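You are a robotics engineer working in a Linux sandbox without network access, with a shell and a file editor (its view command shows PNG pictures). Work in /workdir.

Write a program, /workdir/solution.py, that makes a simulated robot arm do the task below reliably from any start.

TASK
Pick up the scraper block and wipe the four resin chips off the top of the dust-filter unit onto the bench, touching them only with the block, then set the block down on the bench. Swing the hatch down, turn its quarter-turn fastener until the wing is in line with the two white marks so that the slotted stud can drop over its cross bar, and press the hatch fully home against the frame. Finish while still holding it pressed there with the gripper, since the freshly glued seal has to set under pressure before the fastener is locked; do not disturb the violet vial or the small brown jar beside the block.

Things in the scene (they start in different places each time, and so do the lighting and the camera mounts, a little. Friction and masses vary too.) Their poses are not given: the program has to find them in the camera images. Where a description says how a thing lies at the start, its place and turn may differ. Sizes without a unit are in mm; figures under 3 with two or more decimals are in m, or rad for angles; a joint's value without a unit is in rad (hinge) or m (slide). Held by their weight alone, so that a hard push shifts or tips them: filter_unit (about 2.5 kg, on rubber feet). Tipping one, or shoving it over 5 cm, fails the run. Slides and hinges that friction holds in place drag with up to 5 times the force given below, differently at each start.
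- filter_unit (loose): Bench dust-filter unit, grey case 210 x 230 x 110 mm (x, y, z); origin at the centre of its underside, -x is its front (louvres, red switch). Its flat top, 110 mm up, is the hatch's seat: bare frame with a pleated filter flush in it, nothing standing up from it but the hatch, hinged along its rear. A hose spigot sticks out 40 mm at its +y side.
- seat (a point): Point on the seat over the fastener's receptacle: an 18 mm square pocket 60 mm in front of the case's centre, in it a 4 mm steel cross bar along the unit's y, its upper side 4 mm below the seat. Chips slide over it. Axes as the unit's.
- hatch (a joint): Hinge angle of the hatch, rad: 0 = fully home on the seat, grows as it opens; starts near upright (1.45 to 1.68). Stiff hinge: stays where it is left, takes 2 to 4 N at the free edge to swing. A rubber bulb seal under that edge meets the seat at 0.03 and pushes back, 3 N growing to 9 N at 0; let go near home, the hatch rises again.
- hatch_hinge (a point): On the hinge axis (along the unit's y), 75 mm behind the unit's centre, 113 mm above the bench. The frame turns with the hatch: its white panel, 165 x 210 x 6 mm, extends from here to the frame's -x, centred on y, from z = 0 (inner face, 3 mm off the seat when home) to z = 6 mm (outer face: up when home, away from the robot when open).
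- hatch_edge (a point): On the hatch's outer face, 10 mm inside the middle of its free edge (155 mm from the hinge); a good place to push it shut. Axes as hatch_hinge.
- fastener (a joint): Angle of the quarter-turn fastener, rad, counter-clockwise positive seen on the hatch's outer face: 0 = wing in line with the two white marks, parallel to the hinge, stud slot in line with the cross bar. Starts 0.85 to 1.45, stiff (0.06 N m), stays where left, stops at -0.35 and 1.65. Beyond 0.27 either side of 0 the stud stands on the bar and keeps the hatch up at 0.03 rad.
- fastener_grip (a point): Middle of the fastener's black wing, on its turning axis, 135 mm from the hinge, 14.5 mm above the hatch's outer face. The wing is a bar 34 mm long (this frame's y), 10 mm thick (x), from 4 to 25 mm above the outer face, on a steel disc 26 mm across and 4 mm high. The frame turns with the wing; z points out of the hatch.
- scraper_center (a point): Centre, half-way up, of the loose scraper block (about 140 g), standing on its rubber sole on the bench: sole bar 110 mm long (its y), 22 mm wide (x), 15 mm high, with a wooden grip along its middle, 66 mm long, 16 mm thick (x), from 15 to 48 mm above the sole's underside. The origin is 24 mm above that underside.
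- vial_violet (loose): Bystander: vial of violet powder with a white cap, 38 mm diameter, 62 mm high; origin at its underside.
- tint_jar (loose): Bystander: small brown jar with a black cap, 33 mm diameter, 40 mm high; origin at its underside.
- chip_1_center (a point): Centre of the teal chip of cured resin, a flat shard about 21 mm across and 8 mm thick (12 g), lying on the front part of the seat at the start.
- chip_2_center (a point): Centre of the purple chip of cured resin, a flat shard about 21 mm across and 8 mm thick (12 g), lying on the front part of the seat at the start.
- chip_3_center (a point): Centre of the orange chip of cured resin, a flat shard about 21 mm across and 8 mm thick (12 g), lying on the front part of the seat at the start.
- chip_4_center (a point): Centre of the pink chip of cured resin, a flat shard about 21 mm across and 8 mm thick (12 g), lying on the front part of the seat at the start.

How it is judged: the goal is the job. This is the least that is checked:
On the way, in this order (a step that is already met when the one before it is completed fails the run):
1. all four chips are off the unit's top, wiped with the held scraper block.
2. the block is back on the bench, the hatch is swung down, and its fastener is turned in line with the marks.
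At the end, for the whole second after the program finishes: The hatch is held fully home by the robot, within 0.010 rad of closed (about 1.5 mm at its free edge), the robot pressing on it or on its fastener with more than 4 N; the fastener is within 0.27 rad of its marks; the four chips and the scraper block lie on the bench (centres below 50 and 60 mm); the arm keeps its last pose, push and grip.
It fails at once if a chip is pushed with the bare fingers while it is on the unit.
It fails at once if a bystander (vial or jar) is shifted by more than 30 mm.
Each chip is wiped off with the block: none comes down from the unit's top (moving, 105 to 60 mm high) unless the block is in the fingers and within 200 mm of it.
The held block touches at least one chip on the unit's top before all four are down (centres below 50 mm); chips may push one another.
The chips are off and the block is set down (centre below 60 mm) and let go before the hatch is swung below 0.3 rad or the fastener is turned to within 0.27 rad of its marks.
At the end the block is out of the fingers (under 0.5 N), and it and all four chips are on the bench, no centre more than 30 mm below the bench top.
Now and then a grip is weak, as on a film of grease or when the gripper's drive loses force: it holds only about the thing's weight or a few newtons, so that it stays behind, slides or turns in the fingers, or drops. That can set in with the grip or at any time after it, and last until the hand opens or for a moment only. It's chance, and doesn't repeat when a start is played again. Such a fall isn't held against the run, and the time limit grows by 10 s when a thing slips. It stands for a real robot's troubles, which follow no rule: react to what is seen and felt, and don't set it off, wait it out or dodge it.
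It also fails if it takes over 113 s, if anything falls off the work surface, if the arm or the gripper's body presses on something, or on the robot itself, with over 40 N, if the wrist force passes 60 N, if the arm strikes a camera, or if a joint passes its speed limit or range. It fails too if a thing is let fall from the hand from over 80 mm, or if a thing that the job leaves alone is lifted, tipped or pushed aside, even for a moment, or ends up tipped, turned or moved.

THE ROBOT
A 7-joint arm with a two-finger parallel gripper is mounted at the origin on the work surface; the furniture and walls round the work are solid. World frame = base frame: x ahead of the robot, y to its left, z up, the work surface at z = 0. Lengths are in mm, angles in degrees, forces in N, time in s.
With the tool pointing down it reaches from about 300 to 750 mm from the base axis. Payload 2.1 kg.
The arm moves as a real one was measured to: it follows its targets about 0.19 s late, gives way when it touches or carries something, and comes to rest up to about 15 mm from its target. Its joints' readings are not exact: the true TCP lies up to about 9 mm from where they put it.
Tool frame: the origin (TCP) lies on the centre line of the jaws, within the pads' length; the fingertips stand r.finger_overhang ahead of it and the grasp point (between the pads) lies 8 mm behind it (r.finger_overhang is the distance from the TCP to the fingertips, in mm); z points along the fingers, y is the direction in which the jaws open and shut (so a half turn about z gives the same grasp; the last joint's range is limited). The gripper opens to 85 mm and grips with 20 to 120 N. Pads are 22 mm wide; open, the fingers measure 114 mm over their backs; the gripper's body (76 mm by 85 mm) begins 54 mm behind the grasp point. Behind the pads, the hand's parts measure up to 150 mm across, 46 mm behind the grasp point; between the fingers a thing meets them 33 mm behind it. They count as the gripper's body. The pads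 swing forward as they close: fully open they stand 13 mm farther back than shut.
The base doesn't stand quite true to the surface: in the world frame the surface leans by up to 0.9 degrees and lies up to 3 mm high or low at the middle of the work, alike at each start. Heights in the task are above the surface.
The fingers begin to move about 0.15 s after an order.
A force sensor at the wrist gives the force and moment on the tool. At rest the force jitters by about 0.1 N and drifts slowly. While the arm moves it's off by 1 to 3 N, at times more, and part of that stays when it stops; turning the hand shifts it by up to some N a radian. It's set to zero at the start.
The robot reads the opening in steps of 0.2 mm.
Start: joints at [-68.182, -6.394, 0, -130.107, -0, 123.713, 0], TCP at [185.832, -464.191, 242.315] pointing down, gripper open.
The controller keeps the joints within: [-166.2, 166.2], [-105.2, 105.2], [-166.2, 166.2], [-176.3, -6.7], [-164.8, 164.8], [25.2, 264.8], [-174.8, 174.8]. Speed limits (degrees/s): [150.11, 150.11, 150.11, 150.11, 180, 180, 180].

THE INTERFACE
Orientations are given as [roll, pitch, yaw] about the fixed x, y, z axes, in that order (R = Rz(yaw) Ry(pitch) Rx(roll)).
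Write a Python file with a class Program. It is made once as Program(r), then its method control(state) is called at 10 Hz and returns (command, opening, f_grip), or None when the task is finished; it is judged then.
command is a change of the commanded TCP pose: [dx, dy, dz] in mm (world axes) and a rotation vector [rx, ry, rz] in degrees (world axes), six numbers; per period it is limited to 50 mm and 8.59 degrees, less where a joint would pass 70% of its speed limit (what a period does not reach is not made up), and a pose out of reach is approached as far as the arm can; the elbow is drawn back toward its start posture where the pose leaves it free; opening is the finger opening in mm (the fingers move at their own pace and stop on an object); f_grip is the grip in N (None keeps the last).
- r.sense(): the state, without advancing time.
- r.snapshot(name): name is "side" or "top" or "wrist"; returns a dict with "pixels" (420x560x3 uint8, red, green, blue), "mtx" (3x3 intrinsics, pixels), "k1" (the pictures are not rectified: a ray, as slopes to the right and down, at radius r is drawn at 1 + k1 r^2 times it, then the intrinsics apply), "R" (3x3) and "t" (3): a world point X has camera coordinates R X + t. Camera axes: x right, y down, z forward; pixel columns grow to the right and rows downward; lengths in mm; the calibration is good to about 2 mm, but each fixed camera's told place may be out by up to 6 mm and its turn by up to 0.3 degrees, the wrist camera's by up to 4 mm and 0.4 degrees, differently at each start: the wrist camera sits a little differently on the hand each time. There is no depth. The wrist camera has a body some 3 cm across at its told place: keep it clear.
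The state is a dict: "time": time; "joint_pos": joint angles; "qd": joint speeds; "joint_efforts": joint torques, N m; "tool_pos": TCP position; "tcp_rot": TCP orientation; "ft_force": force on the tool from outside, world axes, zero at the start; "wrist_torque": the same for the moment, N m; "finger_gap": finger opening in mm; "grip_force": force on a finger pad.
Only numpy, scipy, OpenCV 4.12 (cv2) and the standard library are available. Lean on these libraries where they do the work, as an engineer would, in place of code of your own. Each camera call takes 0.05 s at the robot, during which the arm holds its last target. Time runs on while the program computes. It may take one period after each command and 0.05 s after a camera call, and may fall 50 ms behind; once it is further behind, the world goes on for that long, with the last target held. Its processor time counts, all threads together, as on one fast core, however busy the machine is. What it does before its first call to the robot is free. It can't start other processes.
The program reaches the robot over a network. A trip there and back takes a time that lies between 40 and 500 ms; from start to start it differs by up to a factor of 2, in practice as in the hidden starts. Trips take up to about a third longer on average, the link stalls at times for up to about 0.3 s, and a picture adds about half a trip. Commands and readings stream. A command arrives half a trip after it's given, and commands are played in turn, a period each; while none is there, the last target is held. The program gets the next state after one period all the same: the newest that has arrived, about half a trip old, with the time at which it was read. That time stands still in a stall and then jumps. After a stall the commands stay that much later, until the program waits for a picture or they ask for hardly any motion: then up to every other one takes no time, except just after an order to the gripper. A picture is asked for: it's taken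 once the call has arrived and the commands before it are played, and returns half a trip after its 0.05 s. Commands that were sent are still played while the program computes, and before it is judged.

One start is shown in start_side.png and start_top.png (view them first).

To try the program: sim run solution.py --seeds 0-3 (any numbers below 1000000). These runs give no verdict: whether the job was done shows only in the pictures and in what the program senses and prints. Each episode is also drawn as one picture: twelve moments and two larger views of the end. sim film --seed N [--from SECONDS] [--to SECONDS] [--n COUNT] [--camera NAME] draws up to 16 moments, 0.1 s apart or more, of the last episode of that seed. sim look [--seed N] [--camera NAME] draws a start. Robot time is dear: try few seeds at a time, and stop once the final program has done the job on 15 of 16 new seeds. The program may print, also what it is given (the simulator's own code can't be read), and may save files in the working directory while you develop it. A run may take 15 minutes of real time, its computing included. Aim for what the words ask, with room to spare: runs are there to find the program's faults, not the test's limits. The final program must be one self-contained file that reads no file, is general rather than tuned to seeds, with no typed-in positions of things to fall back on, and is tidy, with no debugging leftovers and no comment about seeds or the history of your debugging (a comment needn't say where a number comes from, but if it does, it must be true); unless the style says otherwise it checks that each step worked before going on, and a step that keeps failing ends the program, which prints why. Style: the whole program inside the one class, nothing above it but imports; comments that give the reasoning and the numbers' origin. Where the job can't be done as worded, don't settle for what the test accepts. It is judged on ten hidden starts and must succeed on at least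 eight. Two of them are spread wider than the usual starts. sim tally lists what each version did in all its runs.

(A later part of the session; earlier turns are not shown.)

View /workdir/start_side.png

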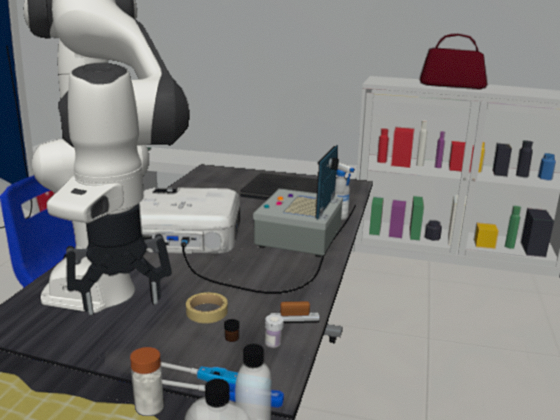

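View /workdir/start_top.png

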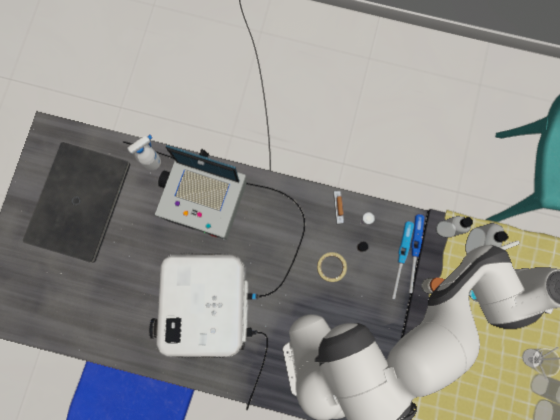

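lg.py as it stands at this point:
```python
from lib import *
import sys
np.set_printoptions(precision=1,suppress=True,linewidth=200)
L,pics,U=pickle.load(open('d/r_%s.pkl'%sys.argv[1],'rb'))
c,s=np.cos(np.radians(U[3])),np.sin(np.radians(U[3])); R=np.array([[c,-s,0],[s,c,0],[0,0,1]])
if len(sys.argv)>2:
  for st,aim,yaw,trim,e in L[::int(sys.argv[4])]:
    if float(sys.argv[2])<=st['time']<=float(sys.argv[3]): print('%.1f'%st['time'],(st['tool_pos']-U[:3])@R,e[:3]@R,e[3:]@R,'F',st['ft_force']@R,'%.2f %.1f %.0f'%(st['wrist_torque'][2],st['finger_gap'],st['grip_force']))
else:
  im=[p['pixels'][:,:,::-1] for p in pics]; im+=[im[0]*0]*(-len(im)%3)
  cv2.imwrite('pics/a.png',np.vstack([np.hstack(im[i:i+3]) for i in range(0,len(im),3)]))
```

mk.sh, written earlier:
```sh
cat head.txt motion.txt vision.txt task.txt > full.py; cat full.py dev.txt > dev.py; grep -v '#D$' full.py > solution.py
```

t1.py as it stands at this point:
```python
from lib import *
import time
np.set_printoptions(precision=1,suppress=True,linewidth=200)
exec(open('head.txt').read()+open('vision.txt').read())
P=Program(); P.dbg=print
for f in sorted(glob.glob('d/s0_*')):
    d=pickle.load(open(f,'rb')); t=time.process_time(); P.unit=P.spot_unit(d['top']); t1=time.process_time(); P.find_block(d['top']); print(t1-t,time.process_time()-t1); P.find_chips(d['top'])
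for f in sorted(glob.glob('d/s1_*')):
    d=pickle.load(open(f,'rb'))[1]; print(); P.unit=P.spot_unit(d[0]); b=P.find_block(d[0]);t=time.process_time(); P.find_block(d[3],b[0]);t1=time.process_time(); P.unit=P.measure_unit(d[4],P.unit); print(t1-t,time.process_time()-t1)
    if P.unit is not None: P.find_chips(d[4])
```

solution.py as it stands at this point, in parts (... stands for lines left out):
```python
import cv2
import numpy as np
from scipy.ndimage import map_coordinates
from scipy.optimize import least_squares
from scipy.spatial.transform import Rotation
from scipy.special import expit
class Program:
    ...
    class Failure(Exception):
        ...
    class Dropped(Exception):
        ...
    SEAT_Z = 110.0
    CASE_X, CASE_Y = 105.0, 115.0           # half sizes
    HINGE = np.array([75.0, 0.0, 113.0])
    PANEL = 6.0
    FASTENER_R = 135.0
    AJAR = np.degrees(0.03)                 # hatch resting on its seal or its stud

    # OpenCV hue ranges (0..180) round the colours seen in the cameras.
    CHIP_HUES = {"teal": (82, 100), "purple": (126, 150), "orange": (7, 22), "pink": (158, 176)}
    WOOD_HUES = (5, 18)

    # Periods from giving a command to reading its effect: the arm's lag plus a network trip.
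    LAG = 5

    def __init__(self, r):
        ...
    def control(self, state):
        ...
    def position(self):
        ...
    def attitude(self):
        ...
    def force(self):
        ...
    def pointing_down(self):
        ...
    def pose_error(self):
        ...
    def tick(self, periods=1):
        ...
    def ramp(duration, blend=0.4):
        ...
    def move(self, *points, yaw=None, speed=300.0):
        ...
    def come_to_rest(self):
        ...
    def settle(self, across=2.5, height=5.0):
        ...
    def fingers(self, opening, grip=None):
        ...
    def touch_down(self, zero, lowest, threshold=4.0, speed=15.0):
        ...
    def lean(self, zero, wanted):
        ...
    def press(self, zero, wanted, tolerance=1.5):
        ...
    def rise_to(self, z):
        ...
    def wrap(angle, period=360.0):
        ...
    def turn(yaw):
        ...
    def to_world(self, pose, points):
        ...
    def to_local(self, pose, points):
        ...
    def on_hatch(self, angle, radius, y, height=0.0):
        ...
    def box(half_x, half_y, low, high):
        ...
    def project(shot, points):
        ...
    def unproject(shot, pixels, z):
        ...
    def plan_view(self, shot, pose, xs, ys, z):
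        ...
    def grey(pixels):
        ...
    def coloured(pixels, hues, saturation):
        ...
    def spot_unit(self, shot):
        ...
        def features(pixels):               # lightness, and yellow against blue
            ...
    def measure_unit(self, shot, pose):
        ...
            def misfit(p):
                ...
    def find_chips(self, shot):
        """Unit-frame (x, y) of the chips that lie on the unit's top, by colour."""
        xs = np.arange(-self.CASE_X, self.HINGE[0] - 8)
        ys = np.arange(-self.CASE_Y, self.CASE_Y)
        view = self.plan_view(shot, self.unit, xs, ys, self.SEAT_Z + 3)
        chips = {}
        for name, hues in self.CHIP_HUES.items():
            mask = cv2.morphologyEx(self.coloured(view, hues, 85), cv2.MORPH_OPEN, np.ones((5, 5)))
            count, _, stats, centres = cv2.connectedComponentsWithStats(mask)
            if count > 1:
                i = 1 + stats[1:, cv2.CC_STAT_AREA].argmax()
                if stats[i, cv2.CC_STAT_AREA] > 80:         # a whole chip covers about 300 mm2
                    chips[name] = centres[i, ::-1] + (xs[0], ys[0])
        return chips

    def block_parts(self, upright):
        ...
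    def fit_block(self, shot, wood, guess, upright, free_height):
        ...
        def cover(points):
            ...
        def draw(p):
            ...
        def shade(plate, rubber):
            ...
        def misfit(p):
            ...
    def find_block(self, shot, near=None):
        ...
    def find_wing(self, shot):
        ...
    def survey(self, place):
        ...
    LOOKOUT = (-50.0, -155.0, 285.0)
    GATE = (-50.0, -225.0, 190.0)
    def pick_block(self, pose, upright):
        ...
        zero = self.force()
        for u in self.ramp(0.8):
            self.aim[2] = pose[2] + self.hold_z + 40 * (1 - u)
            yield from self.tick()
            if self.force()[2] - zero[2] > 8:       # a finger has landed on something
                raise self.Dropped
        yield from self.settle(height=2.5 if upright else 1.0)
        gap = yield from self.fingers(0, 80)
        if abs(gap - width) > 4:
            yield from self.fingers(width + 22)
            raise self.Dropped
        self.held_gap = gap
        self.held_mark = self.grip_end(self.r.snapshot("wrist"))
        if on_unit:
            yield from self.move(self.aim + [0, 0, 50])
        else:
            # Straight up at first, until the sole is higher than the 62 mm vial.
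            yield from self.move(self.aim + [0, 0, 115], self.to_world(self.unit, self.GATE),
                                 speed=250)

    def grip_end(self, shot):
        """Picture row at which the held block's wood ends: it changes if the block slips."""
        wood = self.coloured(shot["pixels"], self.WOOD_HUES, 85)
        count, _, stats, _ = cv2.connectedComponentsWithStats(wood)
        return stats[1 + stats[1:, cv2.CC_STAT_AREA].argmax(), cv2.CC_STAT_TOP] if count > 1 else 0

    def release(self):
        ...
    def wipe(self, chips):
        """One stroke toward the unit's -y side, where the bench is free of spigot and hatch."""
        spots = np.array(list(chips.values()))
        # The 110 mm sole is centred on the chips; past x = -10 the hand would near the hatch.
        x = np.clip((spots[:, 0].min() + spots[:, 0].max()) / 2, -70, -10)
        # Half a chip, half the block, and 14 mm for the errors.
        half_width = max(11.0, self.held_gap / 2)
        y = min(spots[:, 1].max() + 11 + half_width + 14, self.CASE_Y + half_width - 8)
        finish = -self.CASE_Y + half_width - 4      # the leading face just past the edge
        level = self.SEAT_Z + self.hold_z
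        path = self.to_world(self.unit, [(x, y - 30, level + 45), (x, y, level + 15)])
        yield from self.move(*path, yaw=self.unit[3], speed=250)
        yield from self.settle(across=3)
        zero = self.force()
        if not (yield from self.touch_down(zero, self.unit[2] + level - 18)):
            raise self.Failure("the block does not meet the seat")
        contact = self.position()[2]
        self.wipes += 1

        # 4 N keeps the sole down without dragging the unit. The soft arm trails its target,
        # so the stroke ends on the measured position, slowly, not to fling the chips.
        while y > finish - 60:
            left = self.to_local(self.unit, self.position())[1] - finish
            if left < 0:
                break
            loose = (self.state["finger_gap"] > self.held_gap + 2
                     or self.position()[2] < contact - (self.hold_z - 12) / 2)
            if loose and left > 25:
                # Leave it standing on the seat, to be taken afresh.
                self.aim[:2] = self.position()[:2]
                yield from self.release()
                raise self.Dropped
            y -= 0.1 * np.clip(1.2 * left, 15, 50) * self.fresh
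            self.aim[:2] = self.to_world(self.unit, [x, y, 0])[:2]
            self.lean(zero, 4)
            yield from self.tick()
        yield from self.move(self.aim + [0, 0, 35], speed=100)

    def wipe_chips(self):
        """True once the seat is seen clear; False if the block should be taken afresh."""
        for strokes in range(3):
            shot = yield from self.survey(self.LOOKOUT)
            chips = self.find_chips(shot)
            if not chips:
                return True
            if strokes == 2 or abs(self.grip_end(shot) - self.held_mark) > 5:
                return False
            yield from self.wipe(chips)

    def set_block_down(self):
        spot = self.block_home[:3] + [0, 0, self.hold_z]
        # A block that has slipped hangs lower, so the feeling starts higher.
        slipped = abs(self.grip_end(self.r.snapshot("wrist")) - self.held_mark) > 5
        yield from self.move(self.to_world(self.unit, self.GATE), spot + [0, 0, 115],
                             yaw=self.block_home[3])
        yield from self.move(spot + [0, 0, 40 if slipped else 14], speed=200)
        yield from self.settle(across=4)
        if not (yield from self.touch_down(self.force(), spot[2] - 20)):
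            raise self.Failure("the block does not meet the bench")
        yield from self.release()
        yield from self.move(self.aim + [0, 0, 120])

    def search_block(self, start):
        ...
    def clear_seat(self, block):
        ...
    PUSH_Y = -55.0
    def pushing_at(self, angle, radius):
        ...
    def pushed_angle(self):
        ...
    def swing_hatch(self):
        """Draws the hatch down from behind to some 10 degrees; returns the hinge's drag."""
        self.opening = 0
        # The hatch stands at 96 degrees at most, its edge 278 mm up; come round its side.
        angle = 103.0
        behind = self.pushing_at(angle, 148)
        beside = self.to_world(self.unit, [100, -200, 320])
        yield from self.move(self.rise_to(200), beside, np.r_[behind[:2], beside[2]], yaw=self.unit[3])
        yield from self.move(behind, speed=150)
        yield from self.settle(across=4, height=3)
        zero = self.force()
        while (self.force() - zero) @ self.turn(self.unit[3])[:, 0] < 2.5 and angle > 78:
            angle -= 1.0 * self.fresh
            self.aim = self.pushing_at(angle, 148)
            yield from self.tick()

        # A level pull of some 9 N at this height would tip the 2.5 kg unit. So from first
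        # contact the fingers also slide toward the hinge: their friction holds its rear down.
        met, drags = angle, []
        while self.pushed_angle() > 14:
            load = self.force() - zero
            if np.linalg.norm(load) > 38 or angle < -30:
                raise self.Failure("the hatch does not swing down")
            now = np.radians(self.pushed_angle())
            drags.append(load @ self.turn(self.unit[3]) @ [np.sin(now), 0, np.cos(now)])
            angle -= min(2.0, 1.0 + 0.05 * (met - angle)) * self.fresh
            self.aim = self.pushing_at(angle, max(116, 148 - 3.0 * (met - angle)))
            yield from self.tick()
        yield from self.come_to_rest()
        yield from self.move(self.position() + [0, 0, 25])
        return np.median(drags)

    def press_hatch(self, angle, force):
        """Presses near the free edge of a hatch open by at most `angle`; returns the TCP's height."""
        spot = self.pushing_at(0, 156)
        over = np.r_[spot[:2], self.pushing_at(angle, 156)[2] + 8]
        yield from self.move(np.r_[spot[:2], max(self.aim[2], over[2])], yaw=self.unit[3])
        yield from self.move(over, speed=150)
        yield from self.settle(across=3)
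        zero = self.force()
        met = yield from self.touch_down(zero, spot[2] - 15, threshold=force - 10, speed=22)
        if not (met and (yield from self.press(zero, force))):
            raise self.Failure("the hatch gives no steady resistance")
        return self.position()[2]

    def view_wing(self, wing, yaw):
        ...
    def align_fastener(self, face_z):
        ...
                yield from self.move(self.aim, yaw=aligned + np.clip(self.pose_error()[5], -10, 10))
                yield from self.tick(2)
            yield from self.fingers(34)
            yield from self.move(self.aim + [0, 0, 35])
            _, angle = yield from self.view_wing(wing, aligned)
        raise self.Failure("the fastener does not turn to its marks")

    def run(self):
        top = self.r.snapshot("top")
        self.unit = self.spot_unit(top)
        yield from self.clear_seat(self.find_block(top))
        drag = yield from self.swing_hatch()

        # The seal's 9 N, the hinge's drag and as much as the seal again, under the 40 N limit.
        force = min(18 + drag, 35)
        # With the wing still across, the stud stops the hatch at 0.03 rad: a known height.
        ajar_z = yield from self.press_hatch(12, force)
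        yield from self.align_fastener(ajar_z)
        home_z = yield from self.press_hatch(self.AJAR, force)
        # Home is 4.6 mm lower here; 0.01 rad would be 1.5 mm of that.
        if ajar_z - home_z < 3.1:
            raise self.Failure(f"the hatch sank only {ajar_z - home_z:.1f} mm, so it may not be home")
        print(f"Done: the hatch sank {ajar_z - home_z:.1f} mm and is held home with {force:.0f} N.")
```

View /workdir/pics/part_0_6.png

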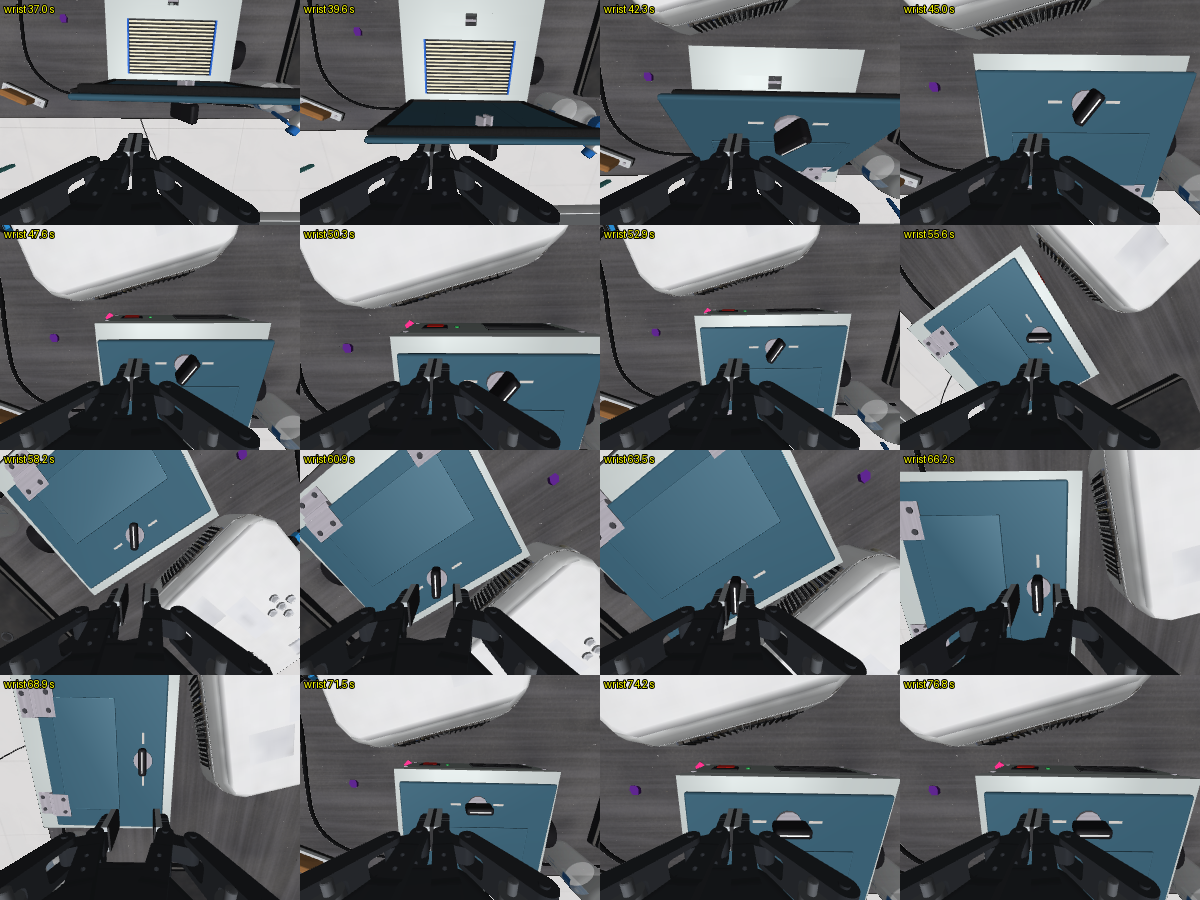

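```bash
cd /workdir; python3 - <<'E'
s=open('task.txt').read()
a=s.index("    def run(self):")
s=s[:a]+'''    def press_home(self, force, ajar_z):
        """Presses harder in steps of 4 N until the hatch is on its frame, and stays there."""
        z, zero = yield from self.press_hatch(self.AJAR, force)
        while force <= 33:
            force += 4
            yield from self.press(zero, force, tolerance=1.0)
            gave, z = z - self.position()[2], self.position()[2]
            self.dbg('SINK', round(ajar_z - z, 2), 'gave', round(gave, 2), self.force() - zero) #D
            # The seal alone gives 3 mm per step. The other hard stop, the loaded stud on its
            # bar, was measured to lie 3.4 mm higher than the frame.
            if gave < 0.7 and ajar_z - z > 2.4:
                print(f"Done: the hatch is held home with {self.force()[2] - zero[2]:.0f} N.")
                return
        raise self.Failure(f"the hatch sank only {ajar_z - z:.1f} mm and may not be home")

    def run(self):
        top = self.r.snapshot("top")
        self.unit = self.spot_unit(top)
        yield from self.clear_seat(self.find_block(top))
        drag = yield from self.swing_hatch()
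        # The hinge's drag, the seal's 9 N and some to spare; all presses stay under 40 N.
        force = min(drag + 15, 33)
        # With the wing still across, the stud stops the hatch at 0.03 rad: a known height.
        ajar_z, _ = yield from self.press_hatch(10, force)
        yield from self.align_fastener(ajar_z)
        yield from self.press_home(force, ajar_z)
'''
s=s.replace('''"""Presses near the free edge of a hatch open by at most `angle`; returns the TCP's height."""''','''"""Presses near the free edge of a hatch that is open by about `angle`.

        Returns the TCP's height under that load, and the force reading without it.
        """''')
s=s.replace("        return self.position()[2]\n","        return self.position()[2], zero\n")
s=s.replace(", 156)",", 154)").replace('''        yield from self.settle(across=3)
        zero = self.force()
        met =''','''        yield from self.settle(across=6)
        zero = self.force()
        met =''').replace("threshold=force - 10","threshold=force - 8")
s=s.replace('''        # Half a chip, half the block, and 14 mm for the errors.
''','''        # It starts near the far edge, and half a chip plus 14 mm for errors behind the last one.
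''').replace("y = min(spots[:, 1].max() + 11 + half_width + 14, self.CASE_Y + half_width - 8)","y = half_width + np.clip(spots[:, 1].max() + 25, 84, self.CASE_Y - 8)")
s=s.replace('''            if not chips:
                return True
''','''            if not chips and not self.wipes:
                raise self.Failure("no chips are to be seen on the unit")
            if not chips:
                return True
''').replace("        self.last_grasp = self.aim.copy() #D\n","").replace("to some 10 degrees;","until it is nearly shut;")
open('task.txt','w').write(s)
s=open('vision.txt').read()
s=s.replace("self.coloured(view, hues, 85)","self.coloured(view, hues, 75)")
s=s.replace("                    chips[name] = centres[i, ::-1] + (xs[0], ys[0])\n","                    chips[name] = centres[i, ::-1] + (xs[0], ys[0])\n                self.dbg('  area', name, stats[i, 4], np.median(cv2.cvtColor(view, cv2.COLOR_RGB2HSV)[mask > 0], 0)) #D\n")
open('vision.txt','w').write(s)
E
sh mk.sh; sim run dev.py --seeds 7-16 > o1.txt; grep -E '^seed.*ran|peaks|id |Stop|Done|SINK|swung|not in|Err|fail|slip| wing 0' o1.txt; grep area o1.txt | sort -k3,3 | cut -c9-
```

```text
seed 7: ran (82.1 s, 0.75 s of it while the program computed)
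  peaks (forces smoothed over 0.04 s; joint_speed as a share of its limit): {'wrist_N': 27.47, 'joint_speed': 0.52}
    id 16535753964
    46.0 swung -0.5923410874178213 [-33.2 -46.5 128.8] 7.091557813586587 8.180389892458464
    57.1 wing 0.92 (array([-61.5,  -0.5, 148. ]), 72)
    60.8 wing 0.83 (array([-59.5,   2. , 148. ]), 71)
    71.9 wing 0.9 (array([-59.,   0., 148.]), -1)
    80.6 SINK 3.27 gave 0.09 [-7.8 -5.8 25.3]
    Done: the hatch is held home with 25 N.
seed 8: ran (76.67 s, 0.77 s of it while the program computed)
  peaks (forces smoothed over 0.04 s; joint_speed as a share of its limit): {'wrist_N': 27.58, 'joint_speed': 0.44}
    id 16535753252
    44.2 swung 2.86091469440252 [-34.4 -47.2 136. ] 7.439094854386391 8.540127999268313
    52.7 wing 0.9 (array([-61.5,   0. , 148. ]), 59)
    56.2 wing 0.88 (array([-60.5,   2. , 148. ]), 58)
    65.9 wing 0.86 (array([-60.,   0., 148.]), -1)
    75.2 SINK 3.58 gave 0.13 [-7.2 -6.1 25.6]
    Done: the hatch is held home with 26 N.
seed 9: ran (89.82 s, 0.95 s of it while the program computed)
  peaks (forces smoothed over 0.04 s; joint_speed as a share of its limit): {'wrist_N': 26.7, 'joint_speed': 0.41}
    id 16535753176
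    The block is not in the fingers: looking for it again.
    55.3 swung 0.19790766863304057 [-34.6 -49.1 130.4] 6.297741112351025 7.904985960313191
    63.9 wing 0.9 (array([-61.,   0., 148.]), 68)
    67.8 wing 0.89 (array([-59.,  -3., 148.]), 67)
    79.4 wing 0.88 (array([-61. ,  -3.5, 148. ]), -1)
    88.3 SINK 3.53 gave 0.09 [-8.8 -4.2 24.5]
    Done: the hatch is held home with 24 N.
seed 10: ran (78.98 s, 0.77 s of it while the program computed)
  peaks (forces smoothed over 0.04 s; joint_speed as a share of its limit): {'wrist_N': 27.03, 'joint_speed': 0.41}
    id 16535754216
    43.3 swung 2.2252047574761433 [-30.1 -47.1 134.5] 6.992011661525263 8.504987048302358
    52.3 wing 0.88 (array([-62. ,   0.5, 148. ]), 82)
    56.1 wing 0.85 (array([-63. ,   6.5, 148. ]), 82)
    68.0 wing 0.83 (array([-59.5,   4.5, 148. ]), -1)
    77.5 SINK 3.5 gave 0.13 [-7.4 -6.3 25.2]
    Done: the hatch is held home with 25 N.
seed 11: ran (76.18 s, 0.68 s of it while the program computed)
  peaks (forces smoothed over 0.04 s; joint_speed as a share of its limit): {'wrist_N': 25.99, 'joint_speed': 0.44}
    id 16617074286
    43.8 swung 1.858885930096805 [-31.3 -47.2 133.8] 5.933505561494702 6.820089652084076
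    52.3 wing 0.86 (array([-61.5,  -0.5, 148. ]), 50)
    55.7 wing 0.81 (array([-66.,  -2., 148.]), 49)
    66.2 wing 0.86 (array([-64.5,  -0.5, 148. ]), 0)
    74.7 SINK 3.45 gave 0.12 [-7.8 -5.1 24.1]
    Done: the hatch is held home with 24 N.
seed 12: ran (76.57 s, 0.68 s of it while the program computed)
  peaks (forces smoothed over 0.04 s; joint_speed as a share of its limit): {'wrist_N': 26.91, 'joint_speed': 0.45}
    id 16621261849
    42.6 swung 2.62260183465224 [-34.3 -46.7 135.5] 6.942620771709029 8.218399181247122
    51.2 wing 0.91 (array([-61.5,   0. , 148. ]), 79)
    55.0 wing 0.9 (array([-57.,   1., 148.]), 78)
    65.3 wing 0.87 (array([-58.,  -2., 148.]), -1)
    75.0 SINK 3.54 gave 0.14 [-6.6 -6.1 25.2]
    Done: the hatch is held home with 25 N.
seed 13: ran (80.41 s, 0.73 s of it while the program computed)
  peaks (forces smoothed over 0.04 s; joint_speed as a share of its limit): {'wrist_N': 27.11, 'joint_speed': 0.4}
    id 16621716555
    46.7 swung 2.362474944843466 [-37.8 -48.4 135.1] 6.8067578387627705 8.298185654950068
    55.5 wing 0.87 (array([-61. ,  -0.5, 148. ]), 71)
    59.3 wing 0.88 (array([-59.5,  -4.5, 148. ]), 71)
    70.4 wing 0.87 (array([-62. ,  -4.5, 148. ]), 0)
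    78.9 SINK 3.48 gave 0.09 [-7.7 -6.  25. ]
    Done: the hatch is held home with 25 N.
seed 14: ran (81.9 s, 0.73 s of it while the program computed)
  peaks (forces smoothed over 0.04 s; joint_speed as a share of its limit): {'wrist_N': 27.47, 'joint_speed': 0.41}
    id 16643308814
    46.5 swung 2.4272979631470806 [-36.2 -49.  135.2] 6.9412079459350595 8.49132872655784
    54.8 wing 0.84 (array([-61.,   0., 148.]), 83)
    58.8 wing 0.87 (array([-62. ,  -0.5, 148. ]), 82)
    71.6 wing 0.84 (array([-62.5,  -0.5, 148. ]), -1)
    80.3 SINK 3.58 gave 0.1 [-8.3 -6.  25.1]
    Done: the hatch is held home with 25 N.
seed 15: ran (80.38 s, 0.68 s of it while the program computed)
  peaks (forces smoothed over 0.04 s; joint_speed as a share of its limit): {'wrist_N': 27.02, 'joint_speed': 0.42}
    id 16694263727
    44.9 swung 3.0577891359319738 [-36.9 -48.  136.6] 7.142475980881122 8.465062851692778
    53.7 wing 0.91 (array([-61.5,   0. , 148. ]), 74)
    57.5 wing 0.82 (array([-58. ,   7.5, 148. ]), 73)
    69.4 wing 0.84 (array([-56. ,   2.5, 148. ]), -1)
    78.9 SINK 3.58 gave 0.13 [-7.  -6.3 25.4]
    Done: the hatch is held home with 25 N.
seed 16: ran (75.18 s, 0.79 s of it while the program computed)
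  peaks (forces smoothed over 0.04 s; joint_speed as a share of its limit): {'wrist_N': 27.29, 'joint_speed': 0.41}
    id 16700013705
    43.0 swung 2.3511987279150817 [-35.1 -48.7 135. ] 7.343283571616367 8.403607798666002
    51.5 wing 0.89 (array([-62.,   0., 148.]), 67)
    55.0 wing 0.87 (array([-62.5,   1.5, 148. ]), 67)
    64.7 wing 0.85 (array([-61.5,   1. , 148. ]), -1)
    73.7 SINK 3.51 gave 0.12 [-7.6 -5.8 25.6]
    Done: the hatch is held home with 26 N.
   area orange 245 [ 15. 136. 233.]
   area orange 236 [ 15.5 156.  233. ]
   area orange 247 [ 13. 165. 225.]
   area orange 211 [ 18. 139. 235.]
   area orange 255 [ 14. 163. 226.]
   area orange 286 [ 13. 169. 215.]
   area orange 234 [ 12. 149. 220.]
   area orange 241 [ 15. 142. 233.]
   area orange 209 [ 19. 148. 238.]
   area orange 215 [ 16. 126. 234.]
   area pink 211 [170. 149. 224.]
   area pink 249 [168. 174. 223.]
   area pink 209 [168. 176. 217.]
   area pink 242 [167.5 161.  230. ]
   area pink 223 [169. 173. 228.]
   area pink 245 [169. 173. 204.]
   area pink 237 [171. 147. 198.]
   area pink 196 [168. 153. 227.]
   area pink 248 [167.  174.  229.5]
   area pink 232 [169.  148.5 227.5]
   area purple 153 [136. 109. 153.]
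   area purple 186 [136. 137. 174.]
   area purple 204 [137.  139.5 144. ]
   area purple 214 [136.  136.5 162. ]
   area purple 187 [139. 126. 156.]
   area purple 190 [138. 140. 132.]
   area purple 185 [136. 109. 132.]
   area purple 196 [135. 127. 148.]
   area purple 222 [137. 156. 161.]
   area purple 168 [136.  114.5 167. ]
   area teal 163 [ 92. 116. 191.]
   area teal 246 [ 93. 153. 181.]
   area teal 244 [ 93. 146. 164.]
   area teal 172 [ 93. 125. 212.]
   area teal 211 [ 91. 143. 176.]
   area teal 226 [ 92. 150. 150.]
   area teal 217 [ 93. 115. 155.]
   area teal 220 [ 93. 133. 177.]
   area teal 208 [ 93.  149.  206.5]
   area teal 157 [ 93. 111. 216.]
```

```bash
cd /workdir; grep -A26 '^seed 9: ran' o1.txt | cut -c1-170; python3 lg.py 16535753176 7.8 12 2; sim tally
```

View /workdir/pics/film_18_4.png

```text
seed 9: ran (89.82 s, 0.95 s of it while the program computed)
  peaks (forces smoothed over 0.04 s; joint_speed as a share of its limit): {'wrist_N': 26.7, 'joint_speed': 0.41}
  printed:
    id 16535753176
    0.0 spot_unit 0.8217325806617737 [465. 270.   0. -20.]
    0.0 block 0.55 (array([ 436.5, -157.4,   -0. ,  176.2]), True)
    3.6 block 0.68 (array([ 431.8, -163.4,   -6.8,  176.4]), True)
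    5.7 settle 3 [ 0.8 -2.  -0.  -0.7 -0.6  1. ] [ 0.8 -1.6 -0.  -0.7 -0.5  0.9]
    7.4 settle 1 [ 2.4 -1.1 -0.8 -0.1 -0.  -0.1] [ 0.8 -1.6 -0.  -0.7 -0.5  0.9]
    8.2 gap 14.697 [-0.9  0.4  1.4] 78.77209424972534
    The block is not in the fingers: looking for it again.
    11.0 block 0.52 (array([ 432.6, -167.8,   -0. ,  175.9]), True)
    13.3 block 0.67 (array([ 432.4, -165.9,   -6.6,  176.6]), True)
    15.5 settle 5 [-1.  -2.5  0.5  0.1 -0.1 -0. ] [-0.1 -4.3  0.5 -0.6 -0.6  0.8]
    17.3 settle 2 [ 2.5  0.1 -1.2  0.2  0.  -0.1] [ 1.4 -4.2 -0.2 -0.5 -0.6  0.8]
    18.1 gap 14.49 [-0.6  0.8  1.9] 78.43086361885071
    22.1 measure_unit [466.  266.4   2.3 -18.3] [30 20 20]
    22.1   area teal 157 [ 93. 111. 216.]
    22.1   area purple 168 [136.  114.5 167. ]
    22.1   area orange 215 [ 16. 126. 234.]
    22.1   area pink 232 [169.  148.5 227.5]
    22.1 chips {'teal': array([-78.1, -51.7]), 'purple': array([-86.8,  11.6]), 'orange': array([-56.3, -14.6]), 'pink': array([-48.7,  55.5])}
    22.1 mark 1
    25.7 settle 8 [-1.4  2.7 -0.1  0.6  0.6 -0.7] [ 2.6  5.2  4.7  0.7 -0.4 -0.4]
    27.7 touch [-66.1  95.3 140.8] 146.0
    32.7 end [ -65.7 -109.6  139.4]
    35.0 measure_unit [466.5 266.3   1.7 -18.5] [30 19 20]
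7.9 [  98.3 -420.8   29.5] [ 2.4 -0.  -0.8] [ 0.  -0.  -0.2] F [-0.2  0.3 -0.1] -0.00 22.1 0
8.1 [  98.6 -420.9   29.6] [ 2.2  0.  -0.9] [ 0.   0.  -0.2] F [-1.1  0.2  1.9] -0.01 14.7 78
8.7 [  98.5 -420.9   29.4] [ 2.3  0.  14.3] [ 0.1  0.  -0.3] F [-0.6  0.4  0.7] -0.04 15.7 13
8.9 [  98.5 -420.9   29.4] [ 2.3  0.  49.3] [ 0.1  0.  -0.3] F [-0.6  0.4  0.8] -0.04 15.7 13
9.1 [  98.8 -420.9   29.8] [ 2.   0.1 98.9] [ 0.1  0.  -0.3] F [-1.  -0.1 -1.7] 0.00 15.7 13
9.3 [ 102.6 -421.4   42. ] [-23.5  27.3 107.8] [ 0.3  0.6 -0.3] F [-0.8  0.4 -3.2] -0.00 15.7 9
9.5 [ 108.2 -423.6   85. ] [-44.5  48.5  75.1] [ 0.8  0.7 -0.4] F [-0.4 -0.4 -1.4] 0.00 0.2 0
9.7 [ 105.8 -418.1  134.9] [-42.2  43.1  54.3] [ 1.   1.2 -0.7] F [ 0.6 -1.7  1.9] 0.00 0.0 0
9.9 [  83.7 -386.   153.2] [-20.1  11.   88.3] [ 0.8  1.2 -1.6] F [-1.3  1.5  1.1] 0.01 2.5 0
10.1 [  71.5 -376.   165.6] [ -7.8   1.  116.5] [ 1.   0.9 -1.8] F [-1.   0.2 -0.4] -0.01 32.1 0
10.3 [  69.6 -377.8  197. ] [ -6.    2.8 102.5] [ 1.1  0.6 -1.5] F [ 0.6  0.6 -0.6] 0.00 38.1 0
10.5 [  71.2 -379.3  252.9] [-7.6  4.3 46.6] [ 1.3  1.1 -1.1] F [-0.  -0.6  0.3] 0.00 38.1 0
10.7 [  69.5 -380.1  290.3] [-5.8  5.1  9.3] [ 1.5  1.7 -0.9] F [ 0.2 -0.   0.7] -0.00 38.1 0
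10.9 [  68.5 -380.   297. ] [-4.9  5.   2.5] [ 1.4  1.8 -0.9] F [ 0.1  0.2 -0.1] -0.00 38.1 0
11.6 [  67.9 -379.5  296.9] [10.8 -4.  -0.5] [ 1.2  1.6 -1. ] F [-0.2  0.2 -0. ] 0.01 38.1 0
11.8 [  67.9 -379.5  296.9] [ 46.2 -23.9  -7.7] [ 1.2  1.6 -1.1] F [-0.3  0.1 -0.1] -0.01 38.1 0
12.0 [  69.3 -381.7  295.9] [ 67.5 -34.5 -43.7] [ 1.1  1.5 -0.9] F [-0.6  0.5  0.4] -0.00 38.1 0
version 1, p0.py: 8 runs, on seeds 0-7; peak wrist force 0 N, highest fall 0 mm, largest shift of a thing to be left alone 0 mm
version 2, p1.py: 3 runs, on seeds 0-2; peak wrist force 1 N, highest fall 0 mm, largest shift of a thing to be left alone 0 mm
version 3, dev.py: 3 runs, on seeds 0-2; peak wrist force 24 N, highest fall 96 mm, largest shift of a thing to be left alone 3 mm
version 4, dev.py: 4 runs, on seeds 3-6; peak wrist force 27 N, highest fall 97 mm, largest shift of a thing to be left alone 0 mm
version 5, dev.py: 10 runs, on seeds 7-16; peak wrist force 28 N, highest fall 97 mm, largest shift of a thing to be left alone 0 mm
The program as it stands hasn't run.
```

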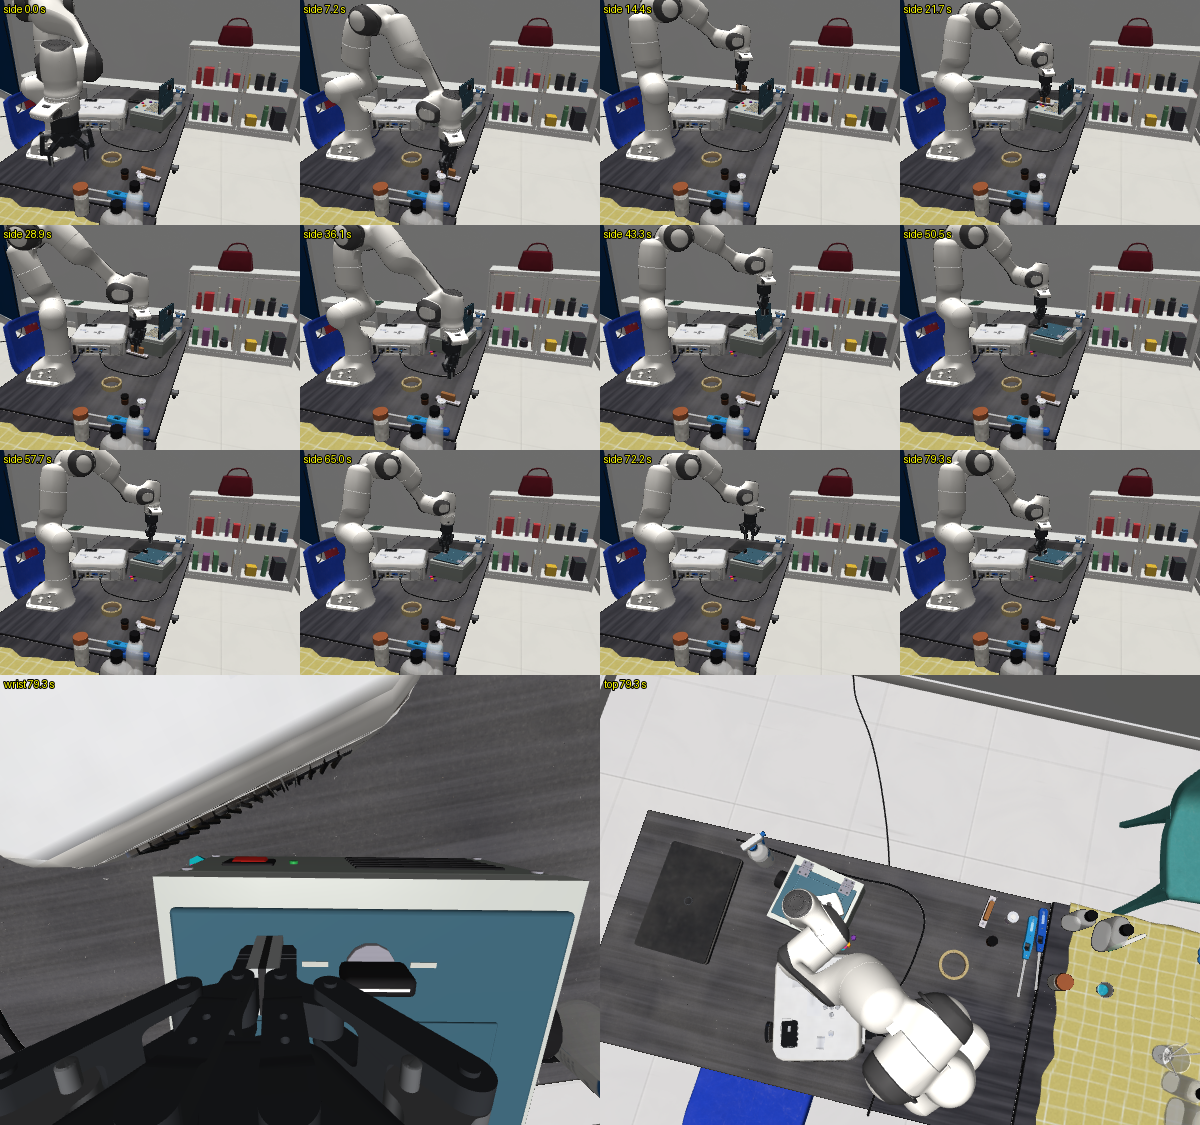

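```bash
cd /workdir; sed -i 's/"orange": (7, 22)/"orange": (7, 27)/' head.txt; python3 - <<'E'
s=open('task.txt').read()
a=s.index("        gap = yield from self.fingers(0, 80)"); b=s.index("    def grip_end")
s=s[:a]+'''        yield from self.clamp_block(width)
        if on_unit:
            yield from self.move(self.aim + [0, 0, 50], speed=150)
        else:
            # Straight up, until the sole is well over the 62 mm vial.
            yield from self.move(self.aim + [0, 0, 100], speed=150)
            yield from self.move(self.to_world(self.unit, self.GATE), yaw=self.unit[3])

    def clamp_block(self, width):
        """Shuts the fingers on the block, anew if the pads report a weak grip."""
        for _ in range(3):
            gap = yield from self.fingers(0, 80)
            self.held_mark = self.grip_end(self.r.snapshot("wrist"))
            yield from self.tick()
            self.dbg('gap', gap, self.state['grip_force']) #D
            fits = abs(gap - width) < 4
            if fits and self.state["grip_force"] > self.grip / 2:
                self.held_gap = gap
                return
            yield from self.fingers(width + 22)
            if not fits:
                break
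        raise self.Dropped

'''+s[b:]
s=s.replace('''                # Leave it standing on the seat, to be taken afresh.
                self.aim[:2] = self.position()[:2]
''','''                # Leave it on the seat, to be taken afresh. The arm is unloaded first, or the
                # freed fingers would spring down among the chips.
                yield from self.move(self.position() + [0, 0, 4])
''')
s=s.replace('''        yield from self.move(spot + [0, 0, 40 if slipped else 14], speed=200)
''','''        yield from self.tick(2)                     # the lagging arm must not cut this corner
        yield from self.move(spot + [0, 0, 40 if slipped else 14], speed=150)
''').replace("spot + [0, 0, 115]","spot + [0, 0, 100]")
open('task.txt','w').write(s)
E
sh mk.sh
cat > inj.txt <<'E'
Dev = Program
class Program(Dev):
    n = 0
    def control(s, st):
        c = super().control(st)
        if c is None or s.unit is None: return c
        x, y, z = s.to_local(s.unit, st['tool_pos'])
        if s.n == 0 and (COND): s.n = 1; print('INJECT', st['time'], x, y, z)
        if 0 < s.n < NN: s.n += 1; return c[0], OP, c[2]
        return c
E
mk(){ (cat dev.py; sed "s/COND/$2/;s/NN/$3/;s/OP/$4/" inj.txt) > inj_$1.py; }
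mk a "s.held_gap and z>55" 4 30
mk b "s.held_gap and y>0" 4 30
mk c "s.held_gap and s.wipes and y<20" 4 20
mk e "not s.held_gap and s.wipes and st['grip_force']>60 and st['finger_gap']<10 and s.yaw<s.unit[3]+125" 14 40
i=20; for m in a b c e; do sim run inj_$m.py --seeds $i > oi_$m.txt 2>&1; i=$((i+1)); done; cat oi_?.txt | grep -vE 'settle|area|spot_unit' | cut -c1-170
```

```text
seed 20: ran (97.76 s, 0.97 s of it while the program computed)
  peaks (forces smoothed over 0.04 s; joint_speed as a share of its limit): {'wrist_N': 27.47, 'joint_speed': 0.4}
  printed:
    id 16820952938
    0.0 block 0.56 (array([ 416. , -150.7,   -0. ,  155.5]), True)
    3.5 block 0.86 (array([ 419.3, -150.1,   -7.4,  156.4]), True)
    8.8 gap 14.697 78.97750854492188
    INJECT 9.65 151.08358770730672 -439.78947407793 55.74889017528595
    The block is not in the fingers: looking for it again.
    12.0 block 0.4 (array([ 481.9, -128.7,   -0. ,  344.4]), False)
    14.7 block 0.57 (array([ 476.7, -129.4,  -10.7,  347.9]), False)
    25.9 gap 44.711999999999996 82.01387121064175
    30.2 measure_unit [471.9 308.    5.8 -23.1] [29  6 19]
    31.7 measure_unit [474.3 310.4   1.9 -22.9] [30 18 20]
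    31.7 chips {'teal': array([-82.2,  10.1]), 'purple': array([-48.2,  44.8]), 'orange': array([-50.3, -19.4]), 'pink': array([-80.8, -61.6])}
    31.7 mark 1
    39.2 touch [-67.7 100.7 128.7] 130.0
    43.9 end [-67.2 -96.8 128. ]
    46.2 measure_unit [474.1 310.1   2.4 -22.8] [29 15 20]
    46.2 chips {}
    46.2 mark 1
    52.7 put [-1.9  0.8  5.9]
    60.2 met 80.0 89.12050586061841
    65.5 swung 2.992448257577541 [-31.8 -49.1 136.2] 7.217715023958191 8.438502944414065
    72.2 pressed [-71.4 -62.  129.1] 131.58559591021316 [-6.6 -5.1 21. ]
    74.3 measure_unit [474.8 311.3   1.  -23.2] [30 20 20]
    74.3 wing 0.85 (array([-62. ,   0.5, 148. ]), 54)
    77.8 wing 0.84 (array([-59. ,  -0.5, 148. ]), 53)
    82.5 wing gap 8.073 [-2.4 -3.3  4.4] 71.63410305976868
    84.3 turned [ 1.4  0.5 -0.4 -0.1 -0.4 -1.6] [-4.6 -3.4  5.1] 0.11954176804951089 8.073
    87.8 wing 0.84 (array([-60.5,  -2. , 148. ]), 0)
    93.9 pressed [-69.  -56.8 127.1] 128.09142477068454 [-7.  -4.7 21.5]
    96.2 SINK 3.59 gave 0.1 [-8.2 -5.6 25.4]
    Done: the hatch is held home with 25 N.
seed 20 drawn, picture: /workdir/pics/film_29_20.png
1 run
seed 21: ran (75.07 s, 0.73 s of it while the program computed)
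  peaks (forces smoothed over 0.04 s; joint_speed as a share of its limit): {'wrist_N': 26.97, 'joint_speed': 0.41}
  printed:
    id 16927964910
    0.0 block 0.63 (array([ 422.7, -109.6,   -0. , -176.1]), True)
    3.5 block 0.86 (array([ 416.7, -120.9,   -6.4, -175.5]), True)
    8.7 gap 14.697 78.40577244758606
    12.9 measure_unit [501.3 304.7   5.1 -34.2] [30 20 19]
    12.9 chips {'teal': array([-55.7,  53.8]), 'purple': array([-80.7, -60.1]), 'orange': array([-59.7, -14.2]), 'pink': array([-75.4,  15.1])}
    12.9 mark -3
    INJECT 14.475 -66.99833030854214 10.245438952449296 206.00740558428242
    17.4 touch [-67.7  95.7 156.6] 146.0
    22.4 end [ -68.2 -108.5  154.5]
    24.5 measure_unit [501.9 304.4   4.4 -34.2] [30 20 19]
    24.5 chips {}
    24.5 mark -29
    30.9 put [ 0.9  1.8 18.6]
    38.2 met 78.0 84.9372923061959
    43.2 swung 5.197862143330981 [-35.9 -46.1 141.1] 6.8533480438670535 8.300876829320195
    49.6 pressed [-71.4 -62.1 127.6] 131.95652431985974 [-7.9 -3.8 20.7]
    51.6 measure_unit [503.  304.7   0.9 -34.1] [30 20 20]
    51.6 wing 0.92 (array([-61.5,  -0.5, 148. ]), 54)
    55.0 wing 0.82 (array([-57. ,  -2.5, 148. ]), 54)
    59.8 wing gap 8.073 [-2.  -1.7  3.4] 71.75141930580139
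    61.5 turned [ 0.9  0.2 -1.2 -0.   0.  -1.6] [-4.7 -3.   6.1] 0.11963148013442702 8.073
    64.8 wing 0.86 (array([-59.,  -4., 148.]), -1)
    71.0 pressed [-70.2 -55.3 127.5] 128.37783944419212 [-6.2 -4.4 20.7]
    73.6 SINK 3.7 gave 0.12 [-7.6 -5.4 24.9]
    Done: the hatch is held home with 25 N.
seed 21 drawn, picture: /workdir/pics/film_30_21.png
1 run
seed 22: ran (102.16 s, 0.92 s of it while the program computed)
  peaks (forces smoothed over 0.04 s; joint_speed as a share of its limit): {'wrist_N': 23.28, 'joint_speed': 0.4}
  printed:
    id 17010111659
    0.0 block 0.62 (array([ 426.1, -150. ,   -0. ,  173.9]), True)
    3.6 block 0.7 (array([ 431.2, -151.7,   -8.7,  174.7]), True)
    9.5 gap 14.697 78.52566361427307
    13.8 measure_unit [486.3 341.9   0.2 -15. ] [30 20 20]
    13.8 chips {'teal': array([-70.3,  19.8]), 'purple': array([-82.7, -51.2]), 'orange': array([-59.8,  50.2]), 'pink': array([-48.6, -14.3])}
    13.8 mark 0
    19.5 touch [-64.5  96.1 140.1] 146.0
    INJECT 21.8333 -61.428483985827 19.297213741920523 139.54510844430638
    The block is not in the fingers: looking for it again.
    25.3 block 0.38 (array([432.3, 348.1, 110. , 165.2]), True)
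    26.9 block 0.37 (array([433.6, 347. , 100.3, 165.1]), True)
    32.8 gap 14.903999999999998 78.49527955055237
    35.4 measure_unit [487.  342.1  -0.7 -14.9] [30 20 20]
    35.4 chips {'teal': array([-75.4, -49.2]), 'purple': array([-86.5, -62.8]), 'orange': array([-56.1, -49.7]), 'pink': array([-39.5, -49.6])}
    35.4 mark 0
    41.2 touch [-64.   94.  139.9] 146.0
    46.1 end [ -58.5 -108.2  138.5]
    48.4 measure_unit [486.9 341.9  -0.4 -14.9] [30 20 20]
    48.4 chips {}
    48.4 mark 0
    55.1 put [-1.5  2.9 -0.7]
    62.5 met 82.0 92.067128719544
    67.7 swung 3.4869721820086426 [-24.6 -54.7 136.7] 3.150559788198552 4.105224151467369
    75.9 pressed [-72.6 -60.8 132.1] 131.71237780823387 [-6.6 -4.4 19.4]
    78.0 measure_unit [488.4 342.6  -1.4 -15. ] [30 20 20]
    78.0 wing 0.92 (array([-61.,   0., 148.]), 69)
    81.8 wing 0.9 (array([-62.,   0., 148.]), 69)
    86.8 wing gap 8.073 [-1.2 -1.   2. ] 71.6651451587677
    88.8 turned [ 1.   1.9 -0.5  0.3 -0.4 -2.2] [-5.3 -3.5  5.7] 0.2521388069562812 8.073
    92.3 wing 0.9 (array([-61.5,   0. , 148. ]), 0)
    98.2 pressed [-67.1 -53.6 129.8] 128.46822359225325 [-5.5 -4.  17.4]
    100.6 SINK 3.36 gave 0.11 [-6.7 -5.2 21.2]
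    Done: the hatch is held home with 21 N.
seed 22 drawn, picture: /workdir/pics/film_31_22.png
1 run
seed 23: ran (79.33 s, 0.67 s of it while the program computed)
  peaks (forces smoothed over 0.04 s; joint_speed as a share of its limit): {'wrist_N': 27.41, 'joint_speed': 0.42}
  printed:
    id 17122490914
    0.0 block 0.63 (array([ 443.4,  -30.3,   -0. , -164.7]), True)
    3.9 block 0.86 (array([ 448.6,  -30.3,   -3.1, -163.5]), True)
    9.2 gap 14.49 78.89363408088684
    13.1 measure_unit [493.1 355.    5.4 -15.7] [30 20 20]
    13.1 chips {'teal': array([-78.7, -57.9]), 'purple': array([-47. ,  52.2]), 'orange': array([-83.5,  16.1]), 'pink': array([-61.2, -17.4])}
    13.1 mark 0
    18.5 touch [-64.1  94.6 141.4] 146.0
    23.5 end [ -62.  -109.5  140. ]
    25.6 measure_unit [493.9 354.6   5.1 -15.7] [30 20 19]
    25.6 chips {}
    25.6 mark 0
    31.2 put [-1.1  1.5  2. ]
    39.1 met 78.0 85.73517564475941
    44.2 swung 2.823671129454761 [-36.1 -48.4 136. ] 7.024369880901531 8.312207705018725
    51.2 pressed [-73.3 -62.3 126.7] 131.83856606109705 [-7.  -4.8 20.8]
    53.3 measure_unit [494.2 356.1   3.  -15.7] [30 20 20]
    53.3 wing 0.86 (array([-62.5,   0. , 148. ]), 78)
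    57.1 wing 0.87 (array([-61.,  -1., 148.]), 78)
    63.0 wing gap 8.28 [-1.4 -1.8  1. ] 72.35474109649658
    INJECT 63.825 -60.640188985061386 -0.9470676807183238 137.58191858962618
    65.1 turned [-1.6 -0.3  0.6 -0.1  0.1 -1.3] [-1.5 -0.1 -0.1] 0.01445761822153803 39.951
    68.6 wing 0.85 (array([-62.,  -1., 148.]), -1)
    75.1 pressed [-70.  -54.5 125.4] 128.44094531280962 [-6.3 -4.8 20.8]
    77.8 SINK 3.53 gave 0.14 [-7.8 -6.  25.2]
    Done: the hatch is held home with 25 N.
seed 23 drawn, picture: /workdir/pics/film_32_23.png
1 run
```

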